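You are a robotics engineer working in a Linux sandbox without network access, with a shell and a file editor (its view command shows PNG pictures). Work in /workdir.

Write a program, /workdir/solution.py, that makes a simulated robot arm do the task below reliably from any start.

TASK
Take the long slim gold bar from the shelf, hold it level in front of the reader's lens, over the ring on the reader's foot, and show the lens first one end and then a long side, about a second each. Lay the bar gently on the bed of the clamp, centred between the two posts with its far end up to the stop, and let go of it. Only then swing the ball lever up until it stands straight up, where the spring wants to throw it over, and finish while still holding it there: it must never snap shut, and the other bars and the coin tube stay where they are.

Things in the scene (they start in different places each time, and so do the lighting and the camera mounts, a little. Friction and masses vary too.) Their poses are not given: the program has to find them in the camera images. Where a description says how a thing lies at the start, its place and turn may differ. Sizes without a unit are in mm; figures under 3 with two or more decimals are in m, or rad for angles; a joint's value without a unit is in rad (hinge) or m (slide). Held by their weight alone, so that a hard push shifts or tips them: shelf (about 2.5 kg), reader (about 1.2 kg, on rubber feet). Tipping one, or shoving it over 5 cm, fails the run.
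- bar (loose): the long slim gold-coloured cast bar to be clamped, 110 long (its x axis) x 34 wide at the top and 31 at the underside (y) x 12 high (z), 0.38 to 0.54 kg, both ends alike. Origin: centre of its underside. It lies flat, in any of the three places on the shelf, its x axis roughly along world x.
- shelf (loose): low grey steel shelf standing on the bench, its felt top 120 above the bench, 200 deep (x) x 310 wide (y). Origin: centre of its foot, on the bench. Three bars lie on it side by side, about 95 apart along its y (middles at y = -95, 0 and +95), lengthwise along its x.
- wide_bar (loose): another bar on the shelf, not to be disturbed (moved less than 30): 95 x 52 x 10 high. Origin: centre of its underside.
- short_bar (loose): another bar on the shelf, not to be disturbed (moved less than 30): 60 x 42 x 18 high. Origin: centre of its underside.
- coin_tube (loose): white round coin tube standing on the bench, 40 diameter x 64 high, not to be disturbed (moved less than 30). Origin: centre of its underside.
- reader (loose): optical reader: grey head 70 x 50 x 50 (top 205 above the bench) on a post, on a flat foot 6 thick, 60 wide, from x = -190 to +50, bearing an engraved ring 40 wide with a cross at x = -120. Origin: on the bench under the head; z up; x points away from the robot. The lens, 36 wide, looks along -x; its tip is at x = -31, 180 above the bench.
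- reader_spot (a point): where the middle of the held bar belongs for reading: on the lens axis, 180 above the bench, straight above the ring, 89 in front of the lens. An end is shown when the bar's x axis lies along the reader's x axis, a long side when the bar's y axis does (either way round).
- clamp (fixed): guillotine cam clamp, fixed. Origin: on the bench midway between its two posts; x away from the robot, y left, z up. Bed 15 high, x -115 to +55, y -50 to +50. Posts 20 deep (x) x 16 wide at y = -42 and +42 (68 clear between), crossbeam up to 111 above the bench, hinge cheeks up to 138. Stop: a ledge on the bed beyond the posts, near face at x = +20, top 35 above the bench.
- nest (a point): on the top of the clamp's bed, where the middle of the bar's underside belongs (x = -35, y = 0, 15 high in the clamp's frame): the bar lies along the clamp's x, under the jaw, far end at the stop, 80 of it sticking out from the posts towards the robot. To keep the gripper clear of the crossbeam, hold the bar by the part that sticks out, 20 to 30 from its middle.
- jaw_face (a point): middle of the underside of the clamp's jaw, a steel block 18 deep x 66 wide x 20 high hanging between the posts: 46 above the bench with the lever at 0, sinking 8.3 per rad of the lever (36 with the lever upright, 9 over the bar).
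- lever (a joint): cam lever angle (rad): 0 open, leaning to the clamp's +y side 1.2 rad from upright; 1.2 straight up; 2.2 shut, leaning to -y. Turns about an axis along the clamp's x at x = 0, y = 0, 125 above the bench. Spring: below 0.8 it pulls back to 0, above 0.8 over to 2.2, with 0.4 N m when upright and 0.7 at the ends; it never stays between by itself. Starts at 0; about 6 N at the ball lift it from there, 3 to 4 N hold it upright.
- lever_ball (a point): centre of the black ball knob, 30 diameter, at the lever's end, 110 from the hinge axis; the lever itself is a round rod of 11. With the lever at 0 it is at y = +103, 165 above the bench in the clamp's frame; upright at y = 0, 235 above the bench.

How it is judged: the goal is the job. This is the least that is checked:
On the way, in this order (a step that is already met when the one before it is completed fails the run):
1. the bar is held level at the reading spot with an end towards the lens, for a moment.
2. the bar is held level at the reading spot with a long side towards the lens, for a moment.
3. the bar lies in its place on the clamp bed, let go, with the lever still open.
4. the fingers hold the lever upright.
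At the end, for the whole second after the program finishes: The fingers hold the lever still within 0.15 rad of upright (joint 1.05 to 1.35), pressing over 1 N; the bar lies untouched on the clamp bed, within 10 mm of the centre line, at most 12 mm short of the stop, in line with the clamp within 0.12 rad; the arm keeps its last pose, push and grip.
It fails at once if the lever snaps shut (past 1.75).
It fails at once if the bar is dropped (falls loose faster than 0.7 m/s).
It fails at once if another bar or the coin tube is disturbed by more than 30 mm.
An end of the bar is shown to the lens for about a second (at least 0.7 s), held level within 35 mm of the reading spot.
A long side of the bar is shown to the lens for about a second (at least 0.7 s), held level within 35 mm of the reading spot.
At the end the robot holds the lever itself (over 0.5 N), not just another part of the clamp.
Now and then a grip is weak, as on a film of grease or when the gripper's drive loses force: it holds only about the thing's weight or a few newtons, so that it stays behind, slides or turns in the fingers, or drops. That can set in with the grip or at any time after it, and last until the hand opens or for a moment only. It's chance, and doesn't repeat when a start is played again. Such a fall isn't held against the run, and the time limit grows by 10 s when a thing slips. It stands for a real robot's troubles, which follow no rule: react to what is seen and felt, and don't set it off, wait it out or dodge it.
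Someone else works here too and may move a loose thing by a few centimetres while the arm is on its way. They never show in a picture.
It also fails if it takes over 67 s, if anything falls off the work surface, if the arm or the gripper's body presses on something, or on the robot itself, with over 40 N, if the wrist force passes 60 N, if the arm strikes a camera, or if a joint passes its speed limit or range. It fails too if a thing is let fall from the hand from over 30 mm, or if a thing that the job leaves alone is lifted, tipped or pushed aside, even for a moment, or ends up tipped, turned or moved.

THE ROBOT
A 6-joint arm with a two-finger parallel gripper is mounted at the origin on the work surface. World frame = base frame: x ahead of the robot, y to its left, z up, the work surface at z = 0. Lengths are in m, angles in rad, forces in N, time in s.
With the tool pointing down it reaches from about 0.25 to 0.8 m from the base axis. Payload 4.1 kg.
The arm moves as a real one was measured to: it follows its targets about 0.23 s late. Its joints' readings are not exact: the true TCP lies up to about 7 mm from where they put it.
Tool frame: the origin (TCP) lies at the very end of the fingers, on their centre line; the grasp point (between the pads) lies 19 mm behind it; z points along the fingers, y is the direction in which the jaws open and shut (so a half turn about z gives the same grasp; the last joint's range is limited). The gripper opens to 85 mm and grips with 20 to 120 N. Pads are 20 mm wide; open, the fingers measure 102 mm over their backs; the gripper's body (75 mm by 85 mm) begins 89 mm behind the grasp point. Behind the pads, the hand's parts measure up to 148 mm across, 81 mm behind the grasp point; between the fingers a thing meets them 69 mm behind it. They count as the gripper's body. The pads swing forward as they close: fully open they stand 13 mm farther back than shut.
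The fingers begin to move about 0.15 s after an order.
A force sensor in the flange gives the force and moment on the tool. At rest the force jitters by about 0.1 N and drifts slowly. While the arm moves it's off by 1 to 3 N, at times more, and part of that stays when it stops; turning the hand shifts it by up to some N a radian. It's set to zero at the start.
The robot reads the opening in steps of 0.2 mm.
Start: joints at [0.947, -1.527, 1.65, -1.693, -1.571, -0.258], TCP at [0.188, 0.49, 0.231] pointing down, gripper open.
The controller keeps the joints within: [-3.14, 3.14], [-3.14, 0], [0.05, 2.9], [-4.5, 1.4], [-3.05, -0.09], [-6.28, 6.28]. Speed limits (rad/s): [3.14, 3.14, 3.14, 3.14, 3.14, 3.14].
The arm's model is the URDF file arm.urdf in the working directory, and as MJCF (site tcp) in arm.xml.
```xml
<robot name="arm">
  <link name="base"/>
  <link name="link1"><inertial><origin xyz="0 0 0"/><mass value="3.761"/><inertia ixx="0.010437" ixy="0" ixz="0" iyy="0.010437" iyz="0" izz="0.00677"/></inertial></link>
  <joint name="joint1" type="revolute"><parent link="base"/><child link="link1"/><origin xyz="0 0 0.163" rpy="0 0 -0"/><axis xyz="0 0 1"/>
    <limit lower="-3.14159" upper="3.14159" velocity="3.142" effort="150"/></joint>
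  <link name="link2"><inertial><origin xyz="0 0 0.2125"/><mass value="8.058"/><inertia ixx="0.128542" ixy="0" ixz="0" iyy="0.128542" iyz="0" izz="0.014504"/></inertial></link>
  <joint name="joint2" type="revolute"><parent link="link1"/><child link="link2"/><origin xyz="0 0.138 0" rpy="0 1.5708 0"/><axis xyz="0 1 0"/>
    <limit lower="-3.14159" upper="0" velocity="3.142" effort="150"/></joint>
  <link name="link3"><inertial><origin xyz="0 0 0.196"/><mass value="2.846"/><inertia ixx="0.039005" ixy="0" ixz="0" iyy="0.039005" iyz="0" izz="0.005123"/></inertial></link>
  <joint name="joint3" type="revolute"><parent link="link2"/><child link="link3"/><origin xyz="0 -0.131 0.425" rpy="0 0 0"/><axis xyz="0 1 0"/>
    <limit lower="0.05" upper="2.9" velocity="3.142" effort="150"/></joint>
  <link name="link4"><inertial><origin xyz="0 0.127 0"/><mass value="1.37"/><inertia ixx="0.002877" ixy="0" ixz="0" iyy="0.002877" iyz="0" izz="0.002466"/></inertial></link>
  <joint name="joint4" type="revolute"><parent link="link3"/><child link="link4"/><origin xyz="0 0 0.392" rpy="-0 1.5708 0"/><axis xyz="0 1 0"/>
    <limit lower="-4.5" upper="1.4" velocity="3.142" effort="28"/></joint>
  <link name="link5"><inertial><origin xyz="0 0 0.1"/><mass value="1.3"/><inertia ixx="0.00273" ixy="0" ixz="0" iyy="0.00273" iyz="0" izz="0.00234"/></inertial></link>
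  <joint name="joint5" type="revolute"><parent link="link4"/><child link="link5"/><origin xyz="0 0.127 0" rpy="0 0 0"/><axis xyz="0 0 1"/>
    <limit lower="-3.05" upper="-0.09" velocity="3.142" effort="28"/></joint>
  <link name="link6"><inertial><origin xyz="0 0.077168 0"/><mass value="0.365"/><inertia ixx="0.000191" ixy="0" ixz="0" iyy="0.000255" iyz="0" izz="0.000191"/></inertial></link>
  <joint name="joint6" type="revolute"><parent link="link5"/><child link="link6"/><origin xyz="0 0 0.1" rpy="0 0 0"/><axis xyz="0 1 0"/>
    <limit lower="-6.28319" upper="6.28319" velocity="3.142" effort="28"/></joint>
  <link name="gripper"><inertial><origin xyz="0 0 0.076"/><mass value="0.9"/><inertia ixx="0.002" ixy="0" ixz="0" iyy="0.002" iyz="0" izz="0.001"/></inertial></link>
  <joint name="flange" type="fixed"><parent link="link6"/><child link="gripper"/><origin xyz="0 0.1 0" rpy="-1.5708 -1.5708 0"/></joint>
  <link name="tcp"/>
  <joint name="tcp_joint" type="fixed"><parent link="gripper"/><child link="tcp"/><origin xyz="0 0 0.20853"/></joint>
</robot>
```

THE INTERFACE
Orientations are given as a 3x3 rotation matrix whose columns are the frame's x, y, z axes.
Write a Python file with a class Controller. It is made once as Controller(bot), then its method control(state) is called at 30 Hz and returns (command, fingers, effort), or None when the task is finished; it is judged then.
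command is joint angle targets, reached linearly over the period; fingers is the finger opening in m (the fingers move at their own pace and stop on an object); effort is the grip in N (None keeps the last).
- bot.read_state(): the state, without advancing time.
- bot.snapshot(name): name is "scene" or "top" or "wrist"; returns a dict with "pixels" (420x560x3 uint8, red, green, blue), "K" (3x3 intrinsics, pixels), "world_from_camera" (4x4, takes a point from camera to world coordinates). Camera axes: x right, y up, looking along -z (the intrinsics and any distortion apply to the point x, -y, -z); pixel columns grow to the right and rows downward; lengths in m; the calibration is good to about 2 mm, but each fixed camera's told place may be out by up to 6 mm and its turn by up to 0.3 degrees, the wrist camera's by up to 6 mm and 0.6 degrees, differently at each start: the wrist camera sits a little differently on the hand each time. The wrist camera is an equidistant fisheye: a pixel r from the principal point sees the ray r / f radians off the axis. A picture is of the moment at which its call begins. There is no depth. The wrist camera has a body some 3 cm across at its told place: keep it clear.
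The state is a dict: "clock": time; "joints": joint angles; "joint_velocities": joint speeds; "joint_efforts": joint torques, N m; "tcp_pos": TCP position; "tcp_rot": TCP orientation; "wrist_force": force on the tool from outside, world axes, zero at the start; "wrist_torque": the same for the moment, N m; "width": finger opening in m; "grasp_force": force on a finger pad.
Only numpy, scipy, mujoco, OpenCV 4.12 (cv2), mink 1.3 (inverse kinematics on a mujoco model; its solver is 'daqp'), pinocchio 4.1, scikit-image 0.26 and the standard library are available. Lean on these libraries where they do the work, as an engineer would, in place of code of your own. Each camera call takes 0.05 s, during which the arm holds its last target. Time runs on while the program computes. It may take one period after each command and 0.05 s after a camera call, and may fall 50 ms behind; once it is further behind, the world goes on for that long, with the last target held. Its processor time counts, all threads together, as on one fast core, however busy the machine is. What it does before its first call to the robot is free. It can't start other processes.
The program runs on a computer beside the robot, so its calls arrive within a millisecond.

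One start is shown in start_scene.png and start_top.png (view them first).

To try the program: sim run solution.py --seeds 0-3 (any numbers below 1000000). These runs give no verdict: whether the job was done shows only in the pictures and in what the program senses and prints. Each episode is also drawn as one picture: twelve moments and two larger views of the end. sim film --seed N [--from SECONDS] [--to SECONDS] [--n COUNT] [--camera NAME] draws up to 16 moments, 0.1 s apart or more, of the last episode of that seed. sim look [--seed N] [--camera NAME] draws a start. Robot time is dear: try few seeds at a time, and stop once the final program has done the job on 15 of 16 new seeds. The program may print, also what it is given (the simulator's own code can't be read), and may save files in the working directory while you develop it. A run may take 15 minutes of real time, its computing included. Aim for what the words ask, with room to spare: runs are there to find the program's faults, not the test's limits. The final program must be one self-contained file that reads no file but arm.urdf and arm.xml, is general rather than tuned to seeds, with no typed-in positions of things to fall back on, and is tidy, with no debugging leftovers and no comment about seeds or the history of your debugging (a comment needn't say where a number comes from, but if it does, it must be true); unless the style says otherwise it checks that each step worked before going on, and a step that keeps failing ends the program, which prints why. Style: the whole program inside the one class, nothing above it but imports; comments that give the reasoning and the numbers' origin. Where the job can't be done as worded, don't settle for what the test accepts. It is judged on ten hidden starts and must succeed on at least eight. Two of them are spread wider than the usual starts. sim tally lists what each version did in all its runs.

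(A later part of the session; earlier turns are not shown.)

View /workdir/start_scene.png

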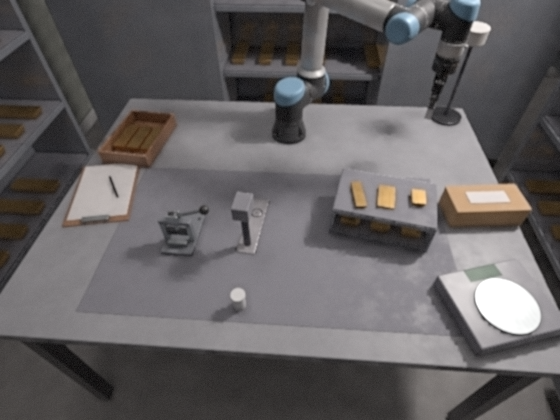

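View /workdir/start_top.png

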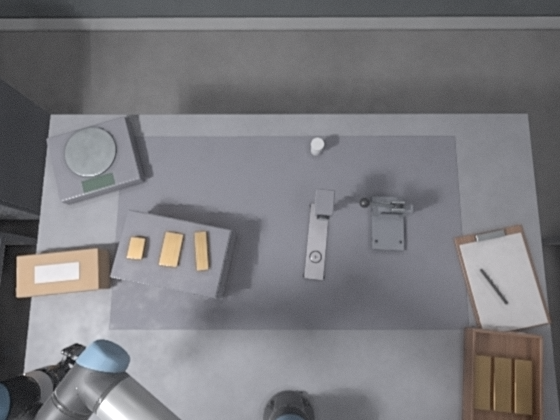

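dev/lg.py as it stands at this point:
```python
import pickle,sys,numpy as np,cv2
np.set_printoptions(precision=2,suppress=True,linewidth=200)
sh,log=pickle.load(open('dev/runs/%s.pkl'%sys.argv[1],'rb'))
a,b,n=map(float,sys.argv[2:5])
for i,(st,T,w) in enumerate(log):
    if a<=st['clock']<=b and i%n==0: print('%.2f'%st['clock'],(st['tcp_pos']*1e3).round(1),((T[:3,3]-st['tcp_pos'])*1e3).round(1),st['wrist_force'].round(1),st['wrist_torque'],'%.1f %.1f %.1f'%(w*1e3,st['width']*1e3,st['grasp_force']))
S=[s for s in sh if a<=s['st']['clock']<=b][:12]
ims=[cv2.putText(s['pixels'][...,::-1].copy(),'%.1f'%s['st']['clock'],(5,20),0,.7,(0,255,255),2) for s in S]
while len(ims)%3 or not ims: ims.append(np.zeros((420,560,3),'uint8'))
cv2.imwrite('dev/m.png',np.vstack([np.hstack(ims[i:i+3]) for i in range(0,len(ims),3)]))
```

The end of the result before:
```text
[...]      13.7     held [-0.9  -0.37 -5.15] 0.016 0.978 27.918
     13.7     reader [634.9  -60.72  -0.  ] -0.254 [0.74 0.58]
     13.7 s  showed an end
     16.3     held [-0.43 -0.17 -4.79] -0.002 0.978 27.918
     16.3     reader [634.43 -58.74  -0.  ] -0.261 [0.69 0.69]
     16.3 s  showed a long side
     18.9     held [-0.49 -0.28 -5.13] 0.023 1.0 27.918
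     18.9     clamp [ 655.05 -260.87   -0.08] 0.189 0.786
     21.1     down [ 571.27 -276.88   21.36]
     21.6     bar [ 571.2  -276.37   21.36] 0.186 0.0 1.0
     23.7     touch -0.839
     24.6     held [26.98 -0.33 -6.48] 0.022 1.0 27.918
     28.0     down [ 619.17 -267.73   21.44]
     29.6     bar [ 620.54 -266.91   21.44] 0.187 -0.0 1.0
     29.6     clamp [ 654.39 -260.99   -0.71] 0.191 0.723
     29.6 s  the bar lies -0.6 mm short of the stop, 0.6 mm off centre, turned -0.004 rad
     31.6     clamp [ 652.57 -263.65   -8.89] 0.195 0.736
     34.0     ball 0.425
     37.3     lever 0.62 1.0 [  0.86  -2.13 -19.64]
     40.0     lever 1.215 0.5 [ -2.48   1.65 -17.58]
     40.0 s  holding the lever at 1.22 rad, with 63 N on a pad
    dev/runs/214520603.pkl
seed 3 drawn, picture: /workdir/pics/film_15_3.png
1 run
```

```bash
cd /workdir; python dev/lg.py 214520603 29.5 41 5
```

View /workdir/dev/m.png

```text
29.65 [ 563.5 -278.4  145.9] [-0.3  0.   2. ] [ 0.8 -1.5 -0.9] [-0.02  0.   -0.01] 85.0 56.0 0.0
29.82 [ 563.2 -278.4  147.6] [ 0.  -0.1 28.9] [ 0.8 -0.9 -1.3] [-0.01  0.01 -0.01] 85.0 62.0 0.0
29.98 [ 563.2 -278.4  164.4] [-0.   0.  56.9] [-0.  -2.1 -1. ] [-0.01 -0.   -0.01] 85.0 84.7 0.0
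30.15 [ 563.9 -279.   199.4] [-0.7  0.5 35.6] [ 0.  -1.4 -0.1] [-0.02  0.01 -0.02] 85.0 84.9 0.0
30.32 [ 563.8 -278.7  224.2] [ 6.2  9.6 10.8] [-0. -3.  0.] [-0.05  0.02 -0.02] 85.0 84.9 0.0
30.48 [ 567.7 -273.   232.2] [29.6 40.8  2.8] [-0.6 -3.8 -1.5] [-0.16  0.11 -0.01] 85.0 84.9 0.0
30.65 [ 585.8 -249.1  234.2] [41.5 57.4  0.8] [ 0.4 -4.   0.9] [-0.04  0.07 -0.02] 85.0 84.9 0.0
30.82 [ 612.2 -213.6  234.6] [25.8 36.6  0.4] [ 1.1 -0.2  1.2] [ 0.26 -0.03 -0.  ] 85.0 84.9 0.0
30.98 [ 630.  -188.7  234.7] [ 8.2 11.7 -9.1] [ 0.3 -0.8  0.1] [ 0.36 -0.01 -0.01] 85.0 84.9 0.0
31.15 [ 636.2 -180.   229.4] [  1.9   3.1 -29.5] [ 0.7 -1.5  1.1] [ 0.28  0.03 -0.01] 85.0 84.9 0.0
31.32 [ 637.8 -177.8  211.6] [  0.4   0.8 -13.3] [ 0.6 -1.8 -1.1] [ 0.29  0.05 -0.01] 85.0 84.9 0.0
31.48 [ 638.  -177.2  202. ] [ 0.1  0.2 -3.6] [ 0.5 -1.  -0.8] [ 0.27  0.05 -0.01] 85.0 84.9 0.0
31.65 [ 638.1 -177.   199.2] [ 0.  0. -1.] [ 0.1 -1.4  0.2] [ 0.26  0.06 -0.01] 85.0 84.9 0.0
31.87 [ 638.1 -177.   198.3] [-0.  -1.3 -7.5] [ 0.2 -1.6 -0. ] [ 0.26  0.06 -0.02] 85.0 84.9 0.0
32.03 [ 638.3 -177.9  193.9] [ -0.1  -4.8 -26. ] [ 0.6 -2.   0.9] [ 0.27  0.06 -0.01] 85.0 84.9 0.0
32.20 [ 638.4 -180.9  178.1] [ -0.3  -6.8 -36.9] [-0.6 -1.  -0.2] [ 0.28  0.06 -0.  ] 85.0 84.9 0.0
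32.37 [ 638.5 -185.2  154.8] [ -0.3  -5.  -27.6] [-0.2 -2.5 -0.2] [ 0.27  0.06 -0.01] 85.0 84.9 0.0
32.53 [ 638.2 -188.6  136.4] [ -0.1  -1.9 -10.3] [-0.4 -2.1 -0.8] [ 0.26  0.07 -0.01] 85.0 84.9 0.0
32.70 [ 638.1 -190.   128.8] [ 0.  -0.5 -2.7] [ 0.8 -1.5  0.2] [ 0.26  0.06 -0.01] 85.0 84.9 0.0
32.87 [ 638.1 -190.4  126.7] [ 0.  -0.1 -0.7] [ 0.2 -1.8 -0.3] [ 0.26  0.06 -0.01] 85.0 84.9 0.0
33.03 [ 638.2 -190.5  126.3] [ 0.2 -0.9 -0. ] [ 0.4 -1.3 -0.1] [ 0.27  0.05 -0.01] 85.0 84.9 0.0
33.20 [ 638.2 -191.   126.2] [ 0.3 -1.5  0.2] [ 0.4 -1.1 -0.1] [ 0.27  0.06 -0.01] 85.0 84.9 0.0
33.37 [ 638.4 -192.   126.4] [ 0.3 -1.7  0.3] [ 0.8 -1.4  0.1] [ 0.26  0.06 -0.01] 85.0 84.9 0.0
33.53 [ 638.7 -193.   126.5] [ 0.3 -1.7  0.3] [ 0.4 -1.6 -0.1] [ 0.26  0.07 -0.01] 85.0 84.9 0.0
33.70 [ 638.9 -194.2  126.7] [ 0.3 -1.7  0.3] [ 0.4 -1.  -0.3] [ 0.27  0.07 -0.01] 85.0 84.9 0.0
33.87 [ 639.1 -195.3  126.9] [ 0.3 -1.7  0.3] [ 0.2 -1.  -0.7] [ 0.27  0.07 -0.  ] 85.0 84.9 0.0
34.03 [ 639.3 -196.   127. ] [-0.1  0.3  0. ] [-1.   3.5  0.1] [1.49 0.44 0.  ] 85.0 84.9 2.3
34.20 [ 639.3 -195.8  127. ] [-0.1 -0.1  0.6] [-0.4  2.  -0.3] [ 1.11  0.33 -0.  ] 85.0 84.9 1.6
34.37 [ 639.2 -195.7  127.2] [ 0.2 -1.   3.1] [ 0.7  0.5 -2.9] [0.72 0.03 0.  ] 85.0 84.9 1.0
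34.53 [ 639.1 -195.9  128.5] [ 0.7 -2.7  7.1] [ 0.7  2.5 -5.4] [ 1.15  0.17 -0.  ] 85.0 84.9 2.0
34.70 [ 639.3 -197.2  132.4] [ 1.1 -4.6 10.9] [ 0.1  2.2 -5.1] [ 1.21  0.24 -0.  ] 85.0 84.9 2.1
34.87 [ 639.8 -199.7  138.8] [ 1.4 -6.7 13.8] [-1.   2.6 -4.7] [ 1.41  0.42 -0.01] 85.0 84.9 2.5
35.03 [ 640.6 -203.5  147.1] [ 1.8 -8.7 15.1] [-1.9  4.1 -4.4] [ 1.61  0.67 -0.  ] 85.0 84.9 2.8
35.20 [ 641.6 -208.5  156.5] [  2.  -10.   14.7] [-2.8  4.  -2.9] [ 1.75  0.93 -0.  ] 85.0 84.9 3.1
35.37 [ 642.8 -214.4  165.6] [  2.1 -10.1  12.7] [-2.   4.2 -0.8] [ 1.72  1.12 -0.  ] 85.0 84.9 3.0
35.53 [ 644.  -220.6  173.7] [ 1.8 -8.8  9.7] [-4.3  4.2 -0.6] [ 1.54  1.16 -0.01] 85.0 84.9 2.7
35.70 [ 645.  -226.   179.9] [ 1.4 -6.5  5.9] [-3.1  2.2  0.1] [ 1.33  1.13 -0.01] 85.0 84.9 2.3
35.87 [ 645.8 -229.9  183.8] [ 0.9 -3.8  2.9] [-3.8  2.8  0.9] [ 1.48  1.29 -0.02] 85.0 84.9 2.5
36.03 [ 646.3 -232.1  185.8] [ 0.5 -1.7  1. ] [-4.6  3.8  2.1] [ 1.62  1.45 -0.01] 85.0 84.9 2.7
36.20 [ 646.4 -233.   186.5] [0.1 0.1 0.9] [-4.7  4.   2.1] [ 1.62  1.46 -0.02] 84.7 84.9 2.6
36.37 [ 646.3 -232.8  186.9] [-0.6  3.7  2.4] [-2.5  1.  -1.3] [ 0.86  0.79 -0.02] 81.0 84.7 1.4
36.53 [ 646.  -230.4  188.2] [-1.4  7.6  3.7] [-0.3  0.3 -1.3] [ 0.84  0.32 -0.01] 71.9 81.4 1.2
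36.70 [ 645.  -225.4  190.4] [-1.9  9.6  3.3] [-1.5  2.8  0.2] [ 1.34  0.44 -0.02] 59.0 72.9 2.0
36.87 [ 643.8 -218.9  192.5] [-1.8  8.7  1.9] [-3.7  4.7  3.1] [ 2.    0.98 -0.04] 46.1 60.4 3.1
37.03 [ 642.6 -212.6  194.1] [-1.2  5.3  0.5] [-5.5  8.3  7.4] [ 2.95  1.77 -0.08] 37.0 47.3 4.7
37.20 [ 641.9 -208.3  194.8] [-0.6  1.6 -0.2] [-4.8  8.9  8.1] [ 2.9   1.65 -0.09] 33.3 37.6 4.8
37.42 [ 641.5 -206.3  195. ] [-0.2 -0.3 -0.4] [-3.4  6.2  6.1] [ 2.27  1.11 -0.07] 33.0 33.3 3.6
37.58 [ 641.4 -206.   194.9] [ 0.2 -2.   0.6] [-2.1  5.3  4.4] [ 2.05  0.85 -0.04] 33.0 33.1 3.2
37.75 [ 641.5 -206.7  195.4] [ 0.9 -5.5  2.9] [-3.1  5.7  4.7] [ 2.18  1.07 -0.07] 33.0 33.1 3.4
37.92 [ 642.2 -209.5  197.5] [  1.8 -10.3   5.1] [-2.2  6.3  4.5] [ 2.16  0.83 -0.04] 33.0 33.1 3.2
38.08 [ 643.4 -215.6  200.8] [  2.6 -14.7   6.3] [-0.1  2.9  2.8] [ 1.39  0.29 -0.  ] 33.0 33.1 1.8
38.25 [ 645.1 -224.9  204.9] [  3.2 -17.5   4.2] [-0.   0.2  1.5] [ 0.61  0.13 -0.01] 33.0 33.1 0.6
38.42 [ 647.2 -236.1  207.7] [  3.3 -17.4   1.9] [ 0.3 -0.4 -0.6] [ 0.24  0.05 -0.01] 33.0 33.1 0.2
38.58 [ 649.4 -247.4  209. ] [  2.8 -14.2   0.3] [ 1.3 -3.1 -1.3] [-0.17 -0.08 -0.  ] 33.0 33.1 0.8
38.75 [ 651.2 -256.9  209.1] [ 1.9 -9.  -0.3] [ 0.6 -3.6 -3. ] [-0.33 -0.11 -0.  ] 33.0 33.1 1.1
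38.92 [ 652.3 -263.2  208.8] [ 0.9 -3.8 -0.1] [ 0.3 -4.5 -3.1] [-0.39 -0.14 -0.  ] 33.0 33.1 1.3
39.08 [ 652.9 -266.1  208.5] [ 0.3 -0.9  0.1] [ 1.3 -4.5 -2.1] [-0.43 -0.17  0.  ] 33.0 33.1 1.4
39.25 [ 653.  -267.   208.4] [0.2 0.  0.2] [ 1.4 -4.  -2.2] [-0.45 -0.16  0.  ] 0.0 33.1 1.4
39.42 [ 653.1 -267.3  208.4] [0.1 0.3 0.2] [ 1.2 -5.1  1.2] [-0.93 -0.21 -0.01] 0.0 31.7 2.1
39.58 [ 653.3 -267.7  209.3] [-0.   0.7 -0.6] [ 0.6 -5.6  2.9] [-1.17  0.   -0.07] 0.0 25.9 63.0
39.75 [ 653.3 -267.7  209.2] [-0.   0.7 -0.6] [ 0.7 -5.6  2.8] [-1.13  0.02 -0.07] 0.0 25.9 63.0
39.92 [ 653.3 -267.7  209.2] [-0.   0.7 -0.6] [ 0.5 -5.4  2.9] [-1.13  0.02 -0.07] 0.0 25.9 63.0
```

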